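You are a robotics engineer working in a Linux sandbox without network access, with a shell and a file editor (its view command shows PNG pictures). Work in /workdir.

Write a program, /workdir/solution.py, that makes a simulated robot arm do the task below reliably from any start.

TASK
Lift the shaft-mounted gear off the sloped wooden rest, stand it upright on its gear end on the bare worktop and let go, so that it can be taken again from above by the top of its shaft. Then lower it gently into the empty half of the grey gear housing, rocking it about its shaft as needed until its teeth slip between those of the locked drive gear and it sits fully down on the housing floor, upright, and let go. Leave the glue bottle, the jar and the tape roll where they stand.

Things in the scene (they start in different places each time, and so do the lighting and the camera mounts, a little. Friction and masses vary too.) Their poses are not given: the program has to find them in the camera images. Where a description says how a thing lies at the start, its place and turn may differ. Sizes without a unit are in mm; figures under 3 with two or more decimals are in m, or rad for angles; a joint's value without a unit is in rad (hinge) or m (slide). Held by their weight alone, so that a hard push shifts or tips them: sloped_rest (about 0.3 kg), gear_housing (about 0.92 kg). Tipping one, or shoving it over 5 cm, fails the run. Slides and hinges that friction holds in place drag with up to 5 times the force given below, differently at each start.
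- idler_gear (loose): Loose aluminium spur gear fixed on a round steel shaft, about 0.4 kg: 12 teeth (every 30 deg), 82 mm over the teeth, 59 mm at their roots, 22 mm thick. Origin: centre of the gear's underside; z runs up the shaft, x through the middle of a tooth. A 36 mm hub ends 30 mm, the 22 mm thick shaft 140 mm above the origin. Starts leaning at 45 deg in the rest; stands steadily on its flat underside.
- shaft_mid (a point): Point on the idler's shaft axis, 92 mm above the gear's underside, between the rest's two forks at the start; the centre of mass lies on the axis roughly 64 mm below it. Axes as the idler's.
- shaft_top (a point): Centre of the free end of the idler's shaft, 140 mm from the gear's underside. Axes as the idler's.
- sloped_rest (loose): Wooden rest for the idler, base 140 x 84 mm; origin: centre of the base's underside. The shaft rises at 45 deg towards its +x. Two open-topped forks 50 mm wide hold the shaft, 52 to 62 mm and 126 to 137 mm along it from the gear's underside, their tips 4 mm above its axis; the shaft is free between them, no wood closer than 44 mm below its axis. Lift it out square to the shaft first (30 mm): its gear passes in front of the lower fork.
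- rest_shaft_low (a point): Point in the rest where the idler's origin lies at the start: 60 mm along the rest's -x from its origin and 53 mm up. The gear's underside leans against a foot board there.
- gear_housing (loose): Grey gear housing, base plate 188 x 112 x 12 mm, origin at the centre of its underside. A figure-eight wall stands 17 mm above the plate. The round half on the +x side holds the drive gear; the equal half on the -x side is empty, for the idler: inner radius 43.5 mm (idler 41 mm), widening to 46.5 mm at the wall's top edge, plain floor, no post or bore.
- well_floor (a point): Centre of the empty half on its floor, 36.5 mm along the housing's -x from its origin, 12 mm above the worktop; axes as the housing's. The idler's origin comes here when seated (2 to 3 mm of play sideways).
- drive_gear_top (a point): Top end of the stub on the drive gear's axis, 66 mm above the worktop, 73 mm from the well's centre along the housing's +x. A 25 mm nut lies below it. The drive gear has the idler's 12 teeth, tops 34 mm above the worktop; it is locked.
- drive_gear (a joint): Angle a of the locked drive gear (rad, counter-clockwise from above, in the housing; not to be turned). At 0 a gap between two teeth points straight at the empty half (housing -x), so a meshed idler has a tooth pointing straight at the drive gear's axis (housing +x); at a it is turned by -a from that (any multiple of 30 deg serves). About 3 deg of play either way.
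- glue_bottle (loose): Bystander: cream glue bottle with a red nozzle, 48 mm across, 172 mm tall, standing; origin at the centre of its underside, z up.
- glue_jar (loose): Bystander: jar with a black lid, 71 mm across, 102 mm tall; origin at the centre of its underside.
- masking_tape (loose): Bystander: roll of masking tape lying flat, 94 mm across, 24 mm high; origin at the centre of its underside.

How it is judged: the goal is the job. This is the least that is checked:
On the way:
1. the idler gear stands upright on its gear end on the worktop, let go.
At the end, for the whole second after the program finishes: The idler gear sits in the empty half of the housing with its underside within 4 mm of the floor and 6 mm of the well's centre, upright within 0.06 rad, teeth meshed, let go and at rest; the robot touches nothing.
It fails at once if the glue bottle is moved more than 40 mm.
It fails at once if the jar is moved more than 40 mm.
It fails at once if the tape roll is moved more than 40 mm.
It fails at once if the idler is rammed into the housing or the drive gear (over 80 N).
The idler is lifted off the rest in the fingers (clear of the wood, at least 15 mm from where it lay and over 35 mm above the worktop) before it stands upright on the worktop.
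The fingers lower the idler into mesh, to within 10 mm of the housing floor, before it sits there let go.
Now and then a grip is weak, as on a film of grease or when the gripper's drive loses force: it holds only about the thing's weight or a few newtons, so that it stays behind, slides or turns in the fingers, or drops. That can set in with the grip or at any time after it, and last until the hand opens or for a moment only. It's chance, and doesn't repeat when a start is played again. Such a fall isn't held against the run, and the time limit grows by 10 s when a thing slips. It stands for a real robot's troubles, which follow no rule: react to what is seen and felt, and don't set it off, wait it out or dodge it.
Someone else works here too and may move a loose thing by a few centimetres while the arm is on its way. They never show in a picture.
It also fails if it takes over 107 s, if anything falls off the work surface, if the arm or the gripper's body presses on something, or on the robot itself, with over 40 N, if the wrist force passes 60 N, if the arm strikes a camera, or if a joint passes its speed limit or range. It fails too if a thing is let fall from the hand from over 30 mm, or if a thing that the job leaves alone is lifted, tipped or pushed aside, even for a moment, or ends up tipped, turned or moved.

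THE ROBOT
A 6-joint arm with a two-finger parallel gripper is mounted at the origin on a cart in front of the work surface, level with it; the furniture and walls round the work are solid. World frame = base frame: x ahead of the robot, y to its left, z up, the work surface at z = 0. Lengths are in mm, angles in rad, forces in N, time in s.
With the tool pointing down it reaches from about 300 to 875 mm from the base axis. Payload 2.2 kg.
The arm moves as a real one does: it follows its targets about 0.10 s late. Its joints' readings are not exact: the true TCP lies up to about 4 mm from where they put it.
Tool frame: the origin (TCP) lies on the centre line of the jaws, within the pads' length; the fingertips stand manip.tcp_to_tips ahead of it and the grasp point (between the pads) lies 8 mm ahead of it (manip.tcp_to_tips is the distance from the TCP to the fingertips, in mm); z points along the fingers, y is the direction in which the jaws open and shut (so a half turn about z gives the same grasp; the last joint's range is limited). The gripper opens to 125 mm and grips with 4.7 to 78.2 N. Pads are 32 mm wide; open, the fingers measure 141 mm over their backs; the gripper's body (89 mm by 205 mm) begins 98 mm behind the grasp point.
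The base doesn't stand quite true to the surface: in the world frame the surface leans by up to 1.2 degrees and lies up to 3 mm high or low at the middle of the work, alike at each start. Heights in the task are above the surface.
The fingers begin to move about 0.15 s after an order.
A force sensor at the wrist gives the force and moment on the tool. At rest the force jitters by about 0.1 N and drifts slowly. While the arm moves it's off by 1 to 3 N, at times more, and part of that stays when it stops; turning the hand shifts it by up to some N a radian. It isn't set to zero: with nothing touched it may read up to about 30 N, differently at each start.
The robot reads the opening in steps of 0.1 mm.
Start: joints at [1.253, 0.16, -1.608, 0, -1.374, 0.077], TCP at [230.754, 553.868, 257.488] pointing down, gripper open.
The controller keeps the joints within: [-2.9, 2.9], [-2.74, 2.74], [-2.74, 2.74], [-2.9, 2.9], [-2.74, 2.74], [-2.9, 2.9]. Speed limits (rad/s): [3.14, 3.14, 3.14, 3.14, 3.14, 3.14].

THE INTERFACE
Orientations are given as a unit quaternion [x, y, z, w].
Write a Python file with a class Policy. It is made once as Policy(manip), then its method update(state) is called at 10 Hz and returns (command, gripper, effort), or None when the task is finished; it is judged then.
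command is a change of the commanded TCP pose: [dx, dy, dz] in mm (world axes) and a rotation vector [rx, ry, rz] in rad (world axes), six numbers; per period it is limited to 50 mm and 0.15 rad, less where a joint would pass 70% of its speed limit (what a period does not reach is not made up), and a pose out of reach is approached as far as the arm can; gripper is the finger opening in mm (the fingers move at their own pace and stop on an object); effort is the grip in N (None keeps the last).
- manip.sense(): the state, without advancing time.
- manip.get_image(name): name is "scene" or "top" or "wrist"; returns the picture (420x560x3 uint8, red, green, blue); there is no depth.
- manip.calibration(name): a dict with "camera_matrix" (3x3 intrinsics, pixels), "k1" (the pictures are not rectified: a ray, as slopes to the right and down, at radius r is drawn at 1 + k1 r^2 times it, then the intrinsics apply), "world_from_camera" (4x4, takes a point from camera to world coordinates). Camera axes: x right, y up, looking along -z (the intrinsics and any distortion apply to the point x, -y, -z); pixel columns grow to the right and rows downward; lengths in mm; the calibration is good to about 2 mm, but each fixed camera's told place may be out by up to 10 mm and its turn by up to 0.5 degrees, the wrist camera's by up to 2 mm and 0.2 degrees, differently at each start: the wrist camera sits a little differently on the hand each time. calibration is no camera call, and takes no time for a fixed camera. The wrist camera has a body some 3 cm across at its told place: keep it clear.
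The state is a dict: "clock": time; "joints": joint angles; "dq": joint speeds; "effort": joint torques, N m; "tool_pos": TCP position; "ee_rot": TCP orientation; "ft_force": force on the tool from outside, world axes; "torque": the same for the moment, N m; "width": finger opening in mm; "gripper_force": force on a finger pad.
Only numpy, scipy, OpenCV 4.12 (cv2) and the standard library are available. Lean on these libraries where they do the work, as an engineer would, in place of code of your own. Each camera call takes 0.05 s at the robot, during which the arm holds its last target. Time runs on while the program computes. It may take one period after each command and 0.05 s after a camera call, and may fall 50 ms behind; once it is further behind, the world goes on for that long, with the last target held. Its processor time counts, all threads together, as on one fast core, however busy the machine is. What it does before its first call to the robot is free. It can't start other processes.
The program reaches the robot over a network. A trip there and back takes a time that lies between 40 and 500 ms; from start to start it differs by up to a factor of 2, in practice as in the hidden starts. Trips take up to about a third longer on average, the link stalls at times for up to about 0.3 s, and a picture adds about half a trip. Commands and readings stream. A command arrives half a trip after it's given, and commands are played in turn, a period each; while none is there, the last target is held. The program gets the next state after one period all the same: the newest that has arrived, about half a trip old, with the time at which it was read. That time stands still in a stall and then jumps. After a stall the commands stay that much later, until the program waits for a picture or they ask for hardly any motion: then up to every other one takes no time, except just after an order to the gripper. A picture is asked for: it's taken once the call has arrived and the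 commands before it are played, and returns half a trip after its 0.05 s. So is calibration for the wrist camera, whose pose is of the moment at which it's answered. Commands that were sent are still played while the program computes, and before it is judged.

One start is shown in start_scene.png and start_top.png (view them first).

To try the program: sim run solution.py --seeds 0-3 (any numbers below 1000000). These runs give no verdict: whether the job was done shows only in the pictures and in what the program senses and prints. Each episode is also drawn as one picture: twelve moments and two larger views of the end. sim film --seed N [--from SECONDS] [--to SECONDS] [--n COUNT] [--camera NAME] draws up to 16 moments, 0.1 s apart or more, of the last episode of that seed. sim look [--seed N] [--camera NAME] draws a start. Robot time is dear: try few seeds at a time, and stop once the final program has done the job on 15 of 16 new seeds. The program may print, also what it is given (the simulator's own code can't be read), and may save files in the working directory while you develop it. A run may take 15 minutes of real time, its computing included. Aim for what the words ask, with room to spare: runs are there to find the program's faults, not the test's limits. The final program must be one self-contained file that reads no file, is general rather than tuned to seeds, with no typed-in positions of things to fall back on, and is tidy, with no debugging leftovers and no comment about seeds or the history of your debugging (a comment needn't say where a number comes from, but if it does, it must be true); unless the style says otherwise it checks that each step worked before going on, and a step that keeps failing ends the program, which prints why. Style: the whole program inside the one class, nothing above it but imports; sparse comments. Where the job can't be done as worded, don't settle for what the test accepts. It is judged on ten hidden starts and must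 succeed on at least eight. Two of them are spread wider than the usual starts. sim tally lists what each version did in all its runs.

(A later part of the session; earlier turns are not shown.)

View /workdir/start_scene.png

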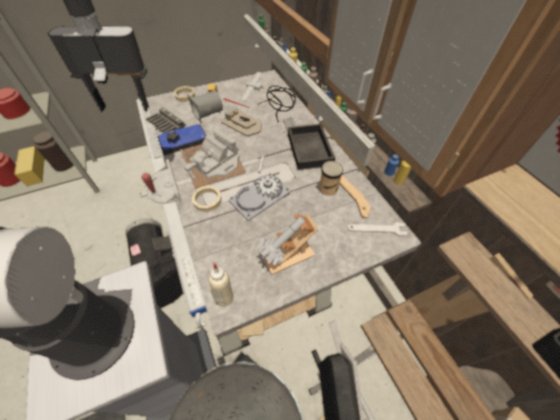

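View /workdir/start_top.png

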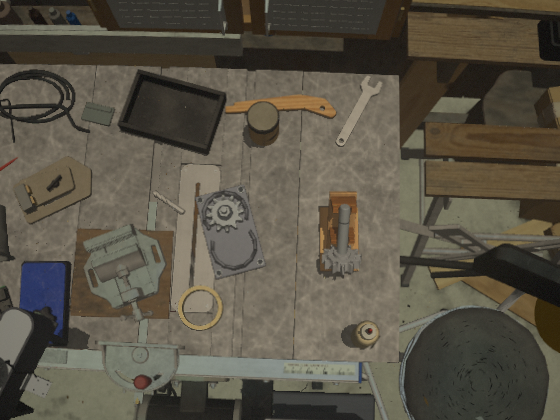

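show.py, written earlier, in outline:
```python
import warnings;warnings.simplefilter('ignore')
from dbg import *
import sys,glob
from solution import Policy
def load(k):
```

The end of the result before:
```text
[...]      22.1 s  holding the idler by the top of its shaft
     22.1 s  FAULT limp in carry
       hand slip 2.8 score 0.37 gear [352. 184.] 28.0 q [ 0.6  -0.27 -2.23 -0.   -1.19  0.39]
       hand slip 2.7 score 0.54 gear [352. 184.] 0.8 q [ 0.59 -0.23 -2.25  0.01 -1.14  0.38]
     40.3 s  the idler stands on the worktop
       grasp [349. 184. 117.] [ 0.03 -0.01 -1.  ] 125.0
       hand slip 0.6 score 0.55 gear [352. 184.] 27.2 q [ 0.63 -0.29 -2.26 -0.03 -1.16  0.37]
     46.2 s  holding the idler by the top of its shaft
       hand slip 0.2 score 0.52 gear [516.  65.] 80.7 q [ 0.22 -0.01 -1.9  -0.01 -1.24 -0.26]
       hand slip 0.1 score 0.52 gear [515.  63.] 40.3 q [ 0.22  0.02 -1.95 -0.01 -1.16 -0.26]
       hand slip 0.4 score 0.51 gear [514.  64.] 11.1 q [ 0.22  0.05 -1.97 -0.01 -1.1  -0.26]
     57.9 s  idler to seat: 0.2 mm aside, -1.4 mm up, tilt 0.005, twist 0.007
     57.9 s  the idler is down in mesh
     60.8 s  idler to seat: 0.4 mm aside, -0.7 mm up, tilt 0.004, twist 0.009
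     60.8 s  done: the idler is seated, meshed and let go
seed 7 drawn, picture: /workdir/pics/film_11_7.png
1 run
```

```bash
cd /workdir; python3 show.py d/r_1799223295734314424.pk "[6,7,8,9]"; cp m.png m1.png; python3 show.py d/r_1799223428469140434.pk "range(2,24)"; python3 - <<'E'
from show import *
rec,log,*_=load('d/r_1799223428469140434.pk')
for st,T,o,e in log:
    if 10.5<st['clock']<13 or 55.6<st['clock']<57: print('%.2f'%st['clock'],st['tool_pos'],st['ft_force'],st['torque'],'%.1f %.1f'%(st['width'],st['gripper_force']),o,e)
E
```

View /workdir/m1.png

View /workdir/m.png

```text
table [538.57 249.97  -8.39] [-0.    0.01  1.  ] -0.18796550039514115
6 23.1 rest 0.34 [482.6  74.3  -6.4] | jar 0.66 [371.8 -26.9  -6.3] | bottle 0.29 [397.2 323.5  -9. ] | idler 0.25 [265.2 167.7  64.6] ax [-0.1   0.98  0.15]
7 27.2 bottle 0.42 [401.4 327.6  -9.1] | idler 0.15 [280.1 213.1  63.6] ax [-0.12  0.99  0.09]
8 30.3 idler 0.29 [282.1 191.6  50.6] ax [-0.04  1.   -0.09]
9 34.1 housing 0.47 [540.3 253.2  -7.8] | bottle 0.36 [401.3 327.5  -9.1] | idler 0.13 [282.5 208.7  53.3] ax [-0.02  0.99 -0.12]
table [559.67  17.95  -3.76] [0.   0.01 1.  ] -0.01878445424292846
2 7.0 housing 0.56 [561.   16.6  -2.7] | loaded_rest 0.42 [609.1 265.1  -6.3] | idler 0.44 [548.5 275.9  42.9] ax [ 0.7  -0.11  0.71]
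3 9.7 idler 0.42 [548.4 276.3  45.2] ax [ 0.7  -0.11  0.71]
4 15.1 housing 0.57 [561.4  16.9  -2.6] | rest 0.36 [609.7 265.3  -5.1] | idler 0.44 [553.1 273.6  41.2] ax [ 0.58 -0.09  0.81]
5 17.5 housing 0.57 [561.2  16.7  -2.7] | rest 0.35 [610.3 264.8  -4.8] | idler 0.46 [552.8 273.4  41.1] ax [ 0.58 -0.09  0.81]
6 20.4 idler 0.43 [552.1 274.3  41.2] ax [ 0.59 -0.08  0.8 ]
7 23.6 idler 0.49 [533.8 277.8  66. ] ax [ 0.59 -0.08  0.81]
8 28.7 idler 0.53 [458.1 170.1  28.2] ax [0.01 0.   1.  ]
9 32.8 idler 0.51 [457.7 169.8  -6.5] ax [0.   0.01 1.  ]
10 37.8 housing 0.60 [562.1  17.4  -3.4] | rest 0.45 [611.9 266.9  -6.2] | tape 0.71 [387.8 -58.4  -2.2] | idler 0.53 [457.8 168.8  -7.4] ax [-0.    0.01  1.  ]
11 41.1 idler 0.58 [458.  168.8  -6.1] ax [-0.01  0.01  1.  ]
12 44.1 idler 0.58 [458.3 168.3  22.1] ax [-0.01  0.01  1.  ]
13 46.7 idler 0.57 [525.6  22.4  76.5] | housing 0.62 [559.8  18.   -3.5] ax [0.   0.01 1.  ]
14 48.5 idler 0.57 [524.2  22.3  37. ] | housing 0.64 [559.9  18.2  -3.2] ax [0.   0.01 1.  ]
15 52.6 housing 0.60 [560.1  18.   -3.5] | idler 0.36 [516.2  27.8  23. ] ax [0.03 0.   1.  ]
16 55.0 idler 0.29 [515.2  28.2  24.2] ax [ 0.07 -0.    1.  ]
17 59.2 housing 0.60 [559.7  17.9  -3.6] | idler 0.42 [514.8  25.4  19.7] ax [ 0.09 -0.01  1.  ]
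18 61.7 idler 0.39 [514.1  26.   19.6] ax [ 0.12 -0.03  0.99]
19 65.9 housing 0.60 [559.5  18.   -3.8] | idler 0.50 [516.4  25.8  14.6] ax [ 0.13 -0.04  0.99]
20 68.4 idler 0.43 [516.3  25.7  17.5] ax [ 0.16 -0.04  0.99]
21 71.5 idler 0.45 [516.7  25.8  45.5] ax [ 0.15 -0.05  0.99]
22 73.0 idler 0.48 [522.1  22.9  75. ] | housing 0.62 [560.   18.   -3.5] ax [0.03 0.   1.  ]
23 74.7 idler 0.54 [523.5  22.5  36.8] | housing 0.63 [559.9  18.2  -3.1] ax [0.03 0.01 1.  ]
10.66 [609.69 266.09 115.43] [-2.1   5.92  1.08] [ 0.12  0.08 -0.21] 115.7 0.0 0.0 65.0
10.75 [609.63 266.06 115.42] [-2.22  5.88  0.92] [ 0.12  0.08 -0.22] 92.8 0.0 0.0 65.0
10.86 [609.61 266.05 115.43] [-2.08  6.03  1.02] [ 0.13  0.08 -0.21] 63.3 0.0 0.0 65.0
10.95 [609.58 266.03 115.42] [-2.24  6.06  0.95] [ 0.13  0.09 -0.22] 38.0 0.0 0.0 65.0
11.06 [609.5  266.28 115.33] [-2.21  6.27  0.81] [-0.09 -0.28 -0.14] 21.0 64.9 0.0 65.0
11.16 [609.53 266.21 115.33] [-1.45  5.54 -0.38] [-0.08 -0.17 -0.15] 21.0 64.9 0.0 65.0
11.25 [609.43 266.34 115.41] [-1.98  5.65  0.42] [ 0.11  0.01 -0.22] 21.5 15.8 0.0 65.0
11.36 [609.36 266.46 115.54] [-1.99  5.71  0.13] [ 0.07  0.06 -0.21] 21.8 8.7 0.0 65.0
11.45 [609.34 266.53 115.67] [-2.18  5.6   0.18] [ 0.05  0.09 -0.21] 21.8 8.6 0.0 65.0
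11.54 [609.34 266.54 115.71] [-2.21  5.69  0.28] [ 0.05  0.1  -0.21] 21.8 8.6 0.0 65.0
11.63 [609.24 266.6  116.11] [-2.02  5.31 -0.2 ] [ 0.02  0.09 -0.21] 21.8 8.6 0.0 65.0
11.75 [608.87 267.28 119.03] [-1.3   5.27  0.29] [-0.07  0.07 -0.18] 21.8 8.6 0.0 65.0
11.85 [606.89 267.85 122.38] [-1.04  5.18  0.65] [-0.08  0.03 -0.18] 21.8 8.6 0.0 65.0
11.96 [603.28 268.34 126.02] [-1.82  4.85 -0.02] [-0.    0.04 -0.2 ] 21.7 8.6 0.0 65.0
12.04 [600.5  268.81 129.26] [-2.21  5.78  0.32] [ 0.02  0.04 -0.22] 21.4 8.6 0.0 65.0
12.16 [595.89 269.13 133.89] [-3.62  5.16  0.  ] [-0.09  0.41 -0.18] 16.6 59.4 0.0 65.0
12.22 [594.37 269.84 135.57] [-2.37  6.35 -1.07] [ 0.21  0.18 -0.23] 14.9 53.9 0.0 65.0
12.22 [594.37 269.84 135.57] [-2.37  6.35 -1.07] [ 0.21  0.18 -0.23] 14.9 53.9 60.0 65.0
12.44 [590.73 270.34 139.99] [-2.72  6.04 -1.61] [ 0.15  0.32 -0.21] 14.2 53.7 60.0 65.0
12.55 [590.68 270.33 140.36] [-2.67  6.15 -1.56] [ 0.16  0.3  -0.2 ] 14.2 53.8 60.0 65.0
12.66 [591.07 270.32 140.65] [-2.25  5.8   1.14] [ 0.09  0.15 -0.21] 18.6 0.2 60.0 65.0
12.73 [591.7  270.28 141.3 ] [-1.99  5.87  1.42] [ 0.12  0.05 -0.21] 35.4 0.0 60.0 65.0
12.86 [591.34 270.16 140.91] [-2.29  5.9   0.66] [ 0.11  0.09 -0.21] 57.6 0.0 60.0 65.0
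12.93 [591.6  270.3  141.21] [-1.8   6.21  1.37] [ 0.14  0.06 -0.22] 59.5 0.0 60.0 65.0
55.67 [521.91  28.48 149.23] [-1.67  6.34  0.92] [ 0.14 -0.01 -0.21] 125.0 0.0 0.0 65.0
55.79 [522.34  28.28 149.67] [-1.97  6.5   1.09] [ 0.13  0.02 -0.2 ] 125.0 0.0 0.0 65.0
55.88 [522.26  28.15 149.73] [-2.03  6.42  0.94] [ 0.14  0.04 -0.2 ] 115.7 0.0 0.0 65.0
55.98 [522.27  28.02 149.8 ] [-1.91  6.52  0.78] [ 0.14  0.04 -0.21] 90.7 0.0 0.0 65.0
56.08 [522.31  27.94 149.86] [-2.18  6.29  0.83] [ 0.14  0.03 -0.21] 63.3 0.0 0.0 65.0
56.13 [522.13  27.45 149.98] [-2.86  4.49  1.97] [-0.28  0.15 -0.23] 49.6 0.6 0.0 65.0
56.28 [522.22  27.6  150.  ] [-2.39  6.23  1.37] [ 0.03  0.11 -0.23] 9.0 0.4 0.0 65.0
56.39 [522.1   27.53 149.95] [-2.44  5.95  1.18] [-0.01  0.18 -0.22] 0.9 0.5 0.0 65.0
56.48 [522.08  27.53 149.96] [-2.65  5.9   1.24] [-0.03  0.19 -0.21] 0.4 0.5 0.0 65.0
56.58 [522.12  27.57 149.98] [-2.5   6.    1.29] [-0.01  0.18 -0.22] 0.4 0.4 60.0 65.0
56.68 [522.07  27.52 149.94] [-2.69  5.72  1.25] [-0.03  0.19 -0.22] 0.4 0.5 60.0 65.0
56.77 [522.11  27.64 149.97] [-2.42  5.77  1.26] [-0.03  0.17 -0.21] 0.4 0.4 60.0 65.0
56.89 [522.06  27.82 149.9 ] [-2.57  6.42  0.85] [ 0.06  0.15 -0.21] 4.9 0.2 60.0 65.0
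56.98 [521.91  28.16 149.86] [-2.47  6.84  0.83] [ 0.24  0.19 -0.22] 25.9 0.3 60.0 65.0
```

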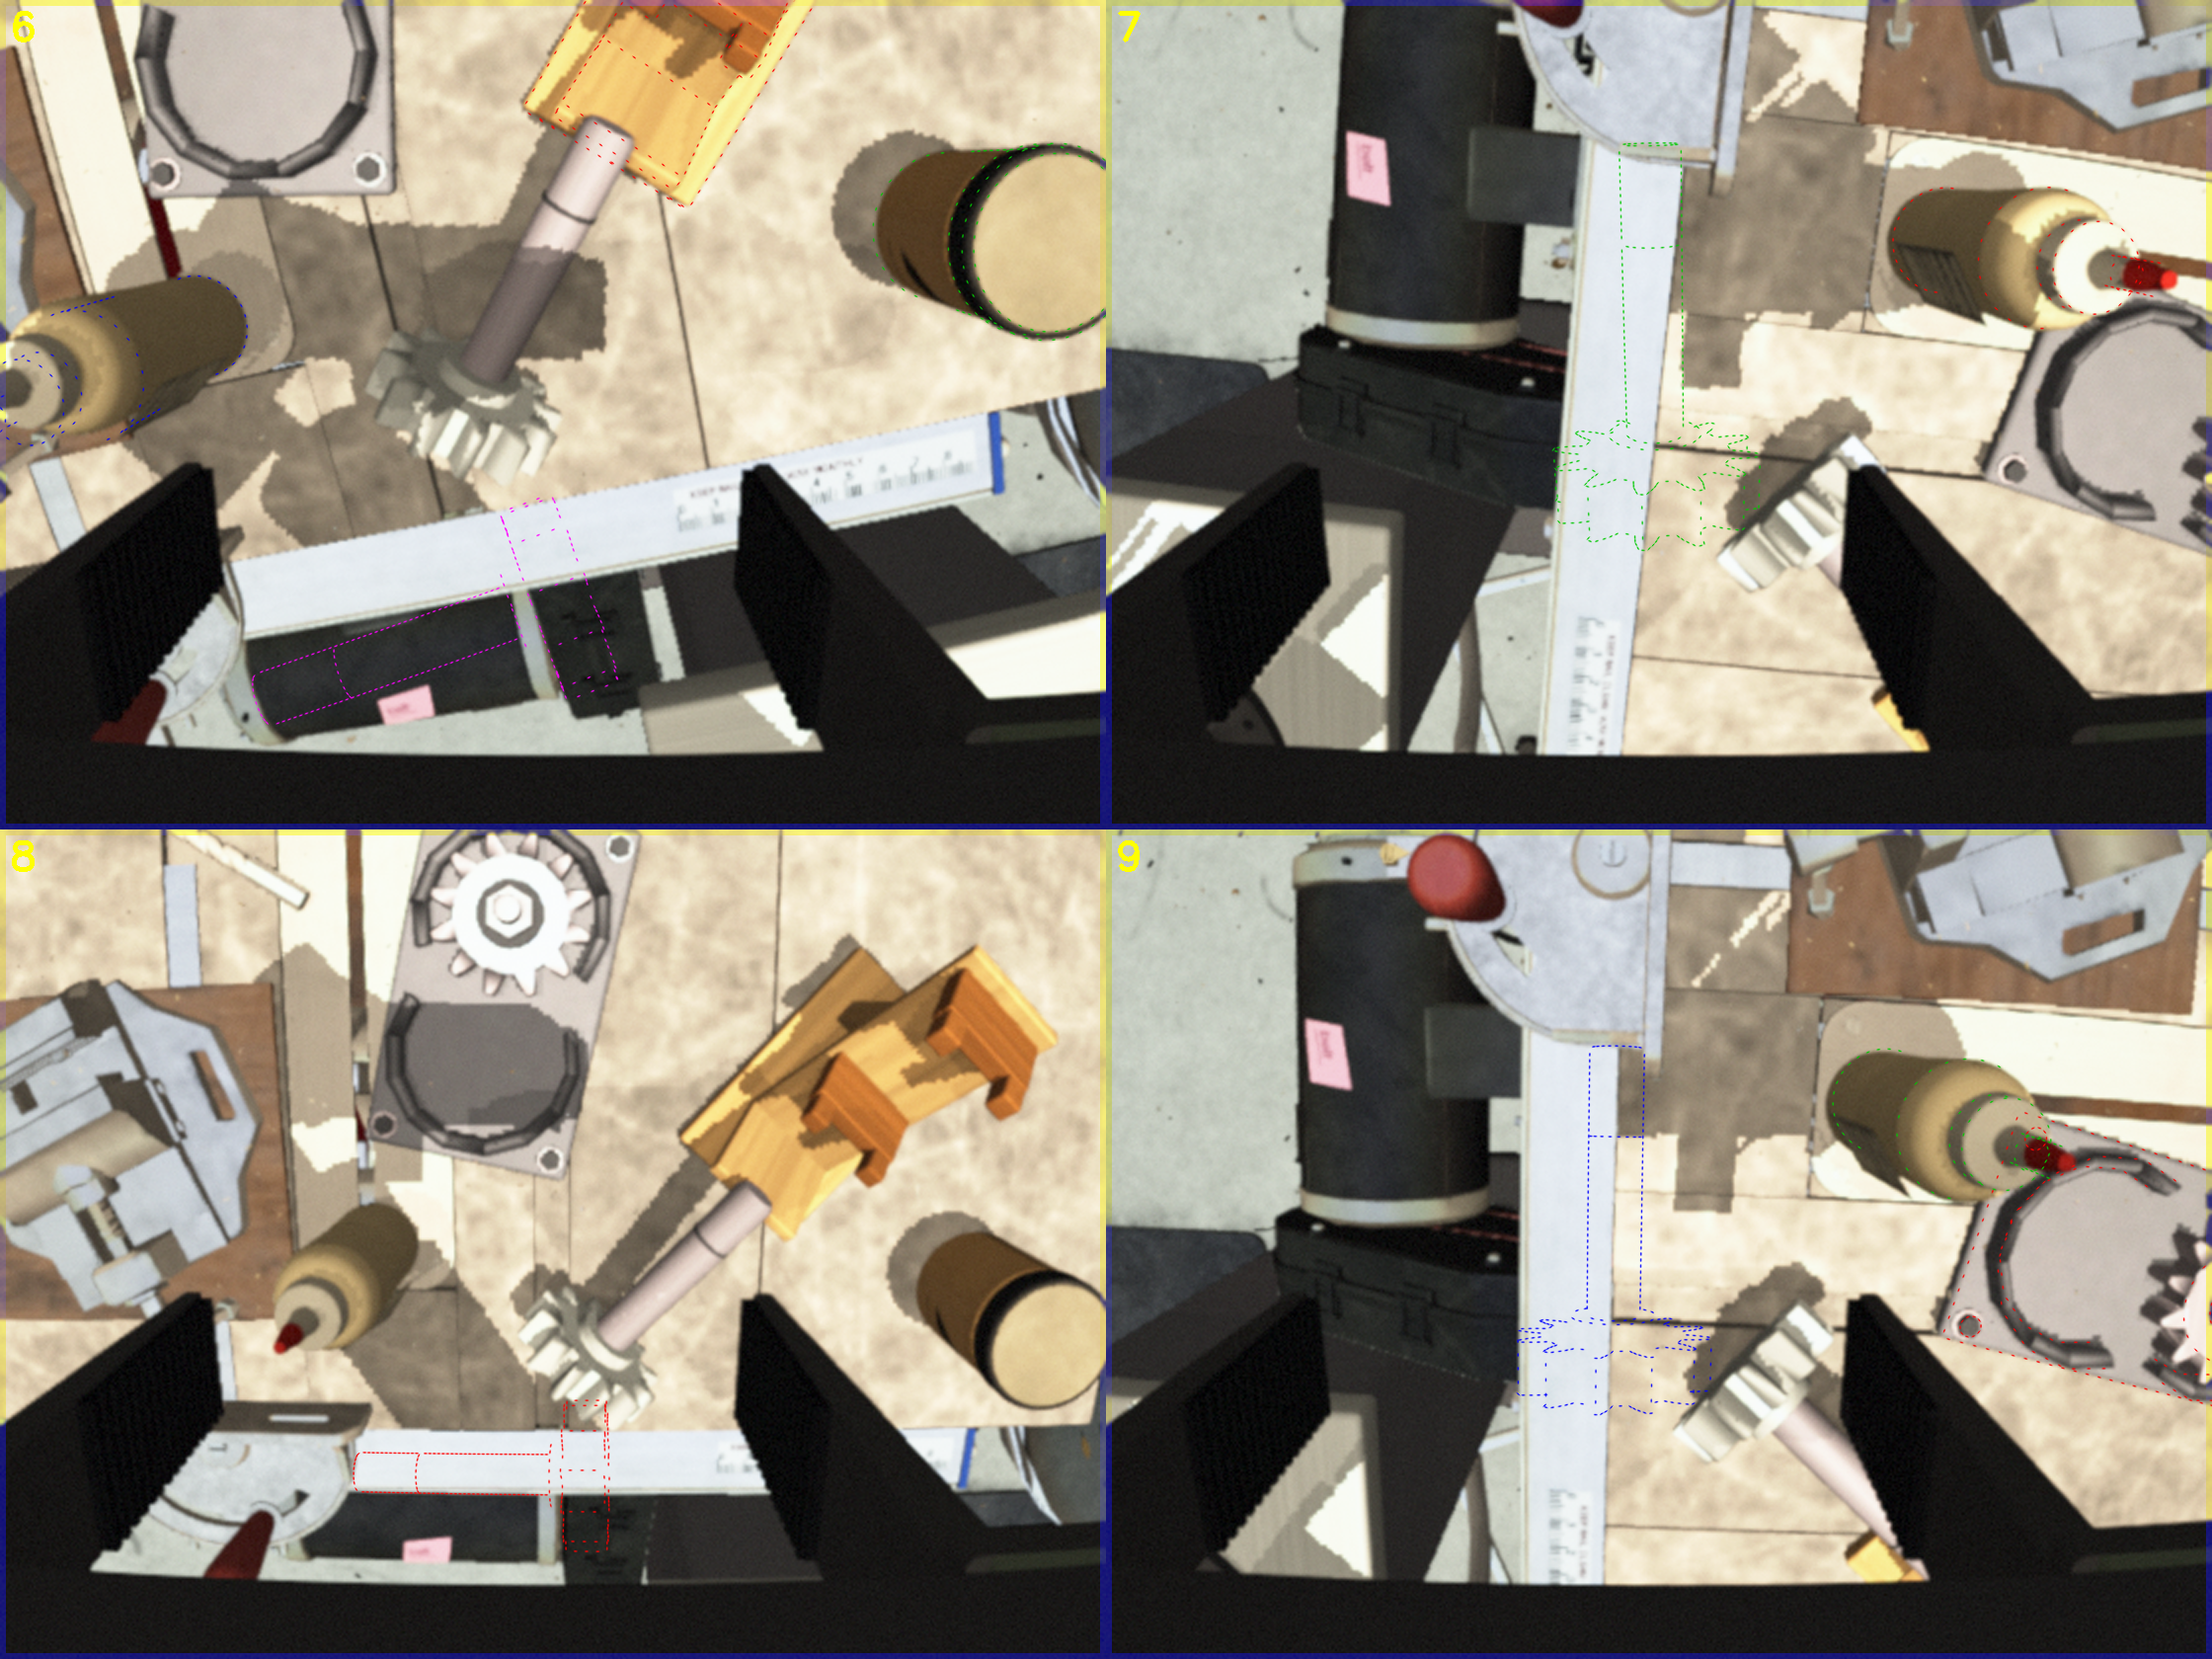

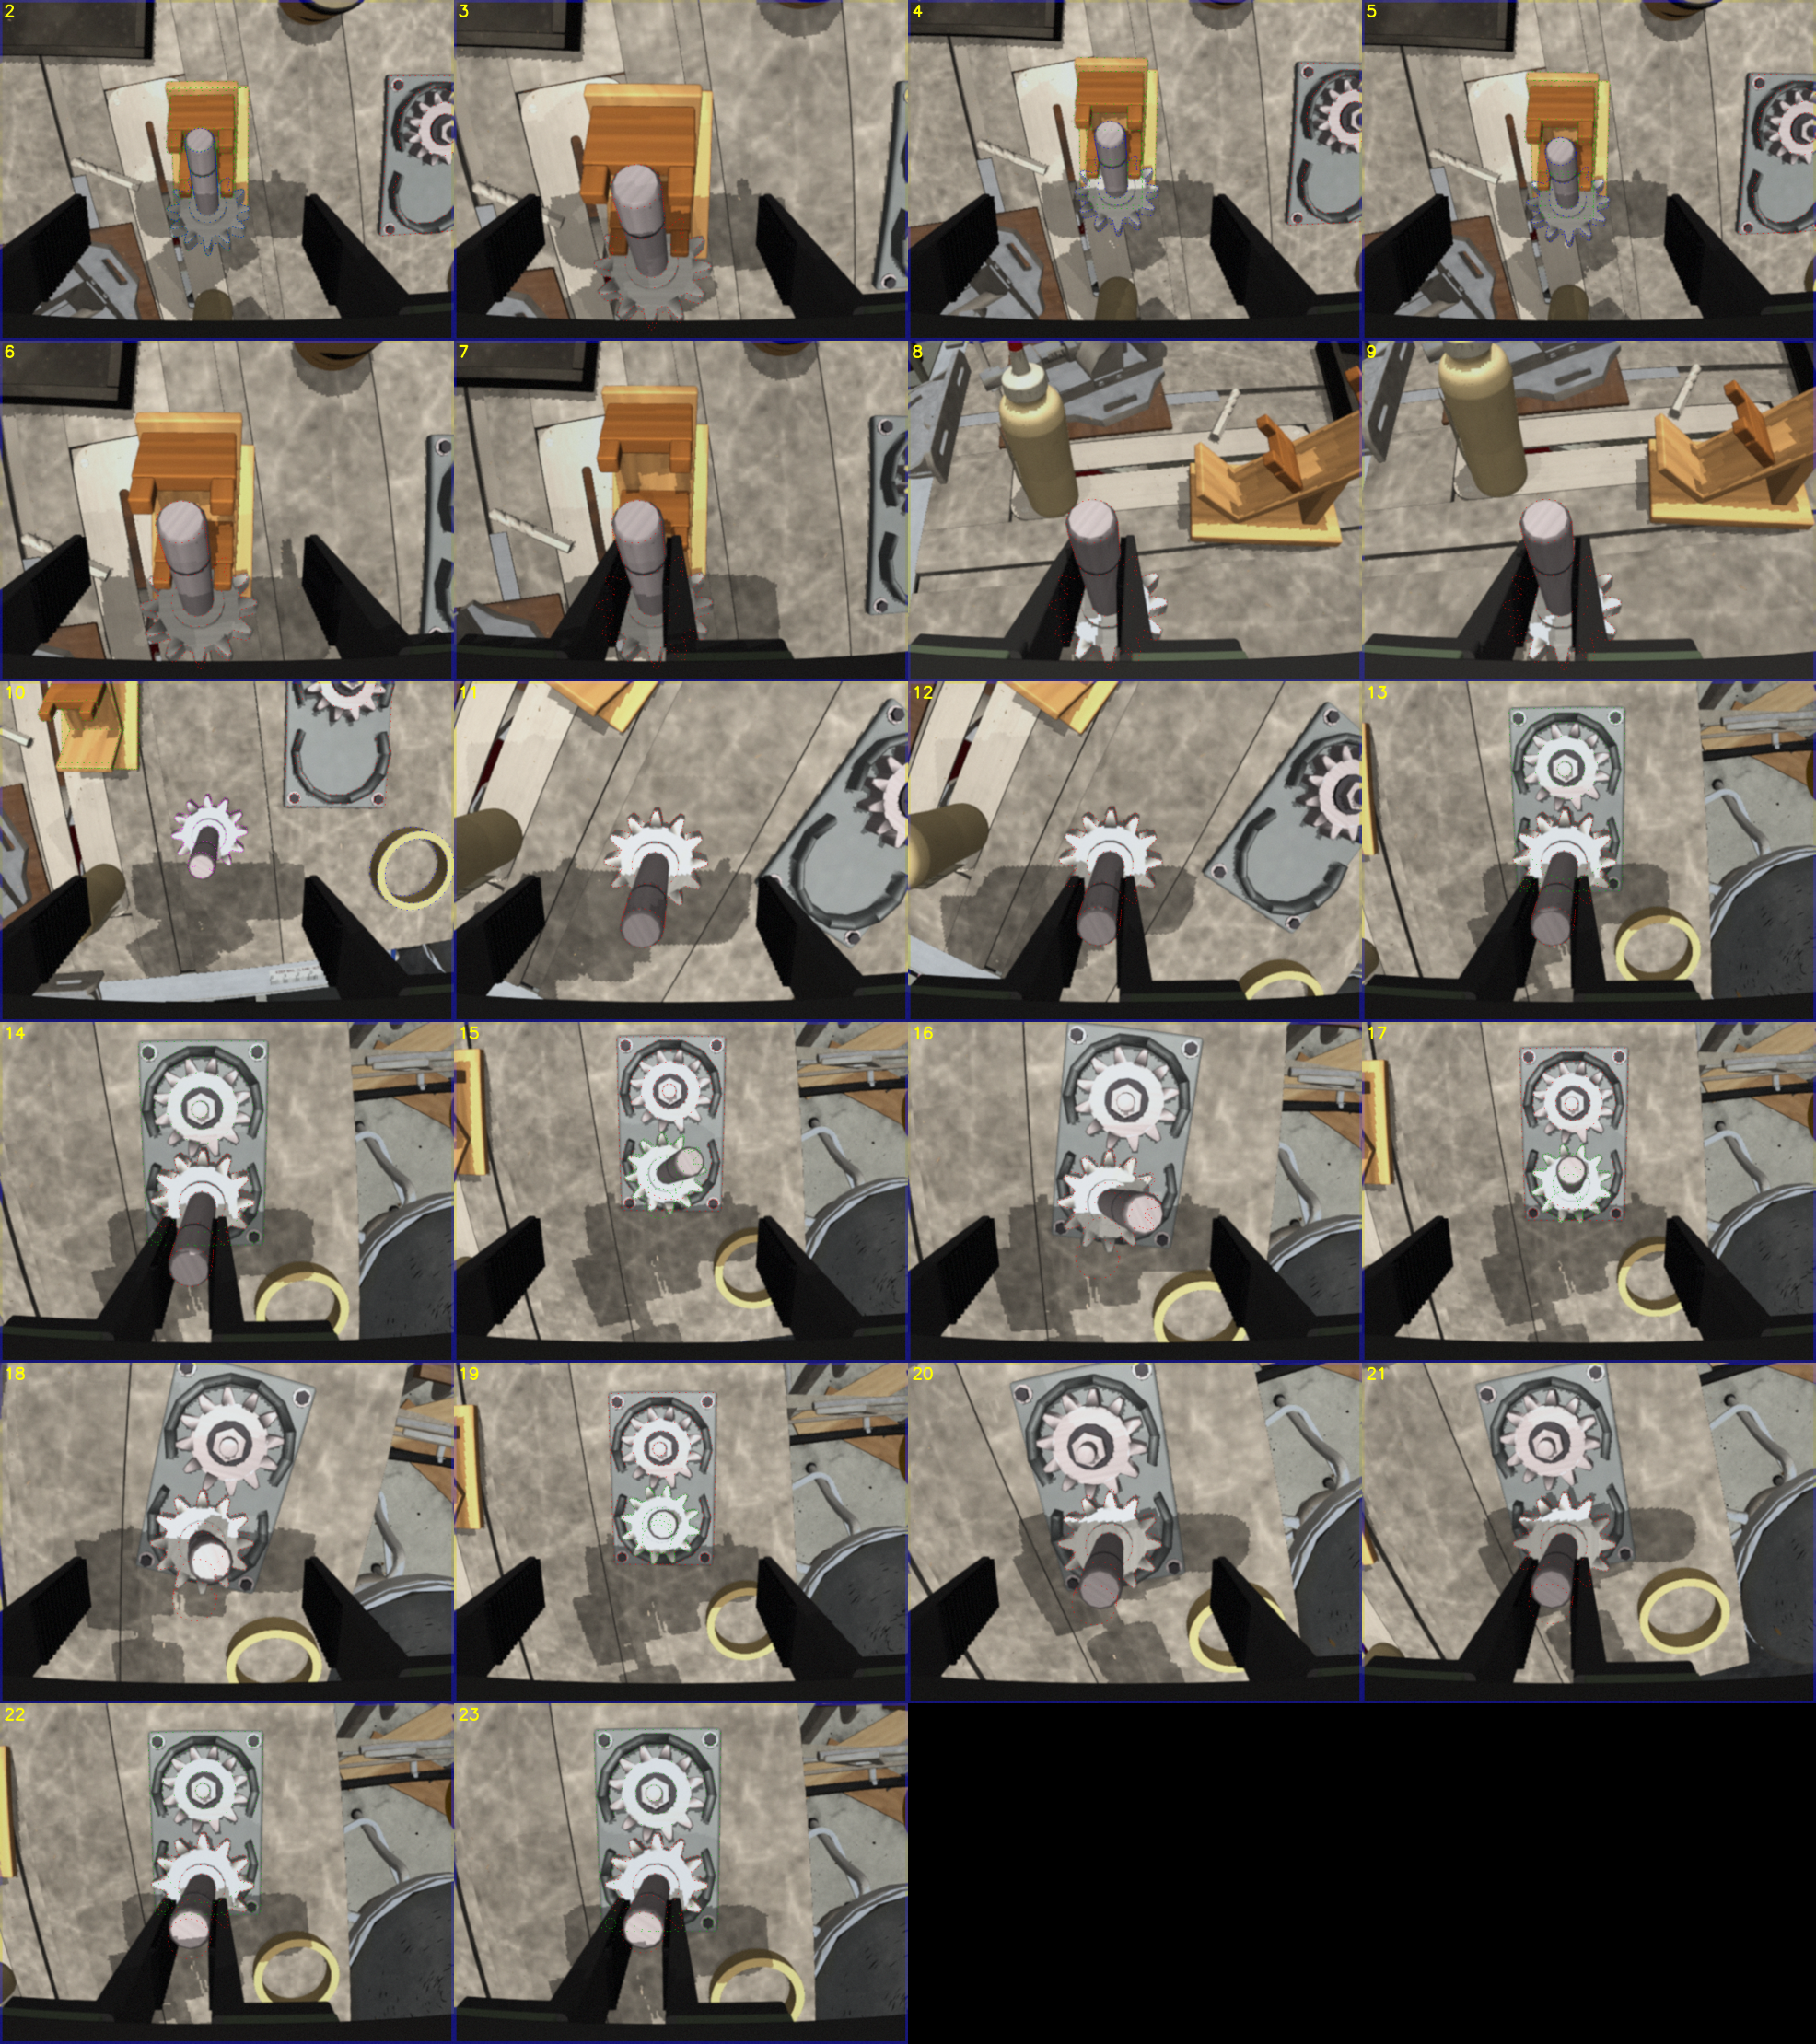

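```bash
cd /workdir; cat > t8.py <<'E'
from show import *
import itertools
p=Policy(None);V=[];Ts=[];L=[]
for k,i in [(1,3),(1,5),(1,8),(1,9),(2,3),(2,8),(3,5),(3,8),(4,3),(4,8),(5,5),(5,8)]:
    r=load(str(k))[0][i];V.append(mk(p,r));Ts.append(max((f for f in r['fits'] if f[0]=='idler'),key=lambda f:f[1])[2])
def sc(E):
    t=0
    for v,T in zip(V,Ts):
        e,uv,n=p.seen_edges(v,lambda eye:p.unhidden(E,eye,p.in_idler),T);s,g=p.strength(p.sample(v['tensor'],uv[None])[0],n[:,0],n[:,1]);t+=np.mean(s)
    return t/len(V)
print([(z,round(sc(p.circle(11.1,z,30)),2)) for z in np.arange(99,109,.5).tolist()])
for z in (137,138,139,140):print(z,[(r,round(sc(p.circle(r,z,30)),2)) for r in np.arange(10.2,11.6,.25).round(2).tolist()])
for k,i in [(6,6),(6,8),(7,15),(7,2),(8,5),(5,7)]:
    v=mk(p,load(str(k))[0][i]);L.append(np.hstack([cv2.applyColorMap(np.clip((v['warmth']+.25)*255/.35,0,255).astype('u1'),cv2.COLORMAP_JET)]))
cv2.imwrite('m.png',tile(L,3))
E
python3 t8.py | sed 's/np.float..//g'
```

View /workdir/m.png

```text
[(99.0, (0.29)), (99.5, (0.29)), (100.0, (0.3)), (100.5, (0.32)), (101.0, (0.35)), (101.5, (0.4)), (102.0, (0.47)), (102.5, (0.54)), (103.0, (0.61)), (103.5, (0.66)), (104.0, (0.7)), (104.5, (0.71)), (105.0, (0.71)), (105.5, (0.7)), (106.0, (0.69)), (106.5, (0.67)), (107.0, (0.65)), (107.5, (0.65)), (108.0, (0.65)), (108.5, (0.65))]
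137 [(10.2, (0.28)), (10.45, (0.26)), (10.7, (0.28)), (10.95, (0.32)), (11.2, (0.35)), (11.45, (0.37))]
138 [(10.2, (0.46)), (10.45, (0.49)), (10.7, (0.5)), (10.95, (0.5)), (11.2, (0.48)), (11.45, (0.45))]
139 [(10.2, (0.53)), (10.45, (0.55)), (10.7, (0.54)), (10.95, (0.53)), (11.2, (0.49)), (11.45, (0.42))]
140 [(10.2, (0.54)), (10.45, (0.53)), (10.7, (0.51)), (10.95, (0.47)), (11.2, (0.41)), (11.45, (0.33))]
```

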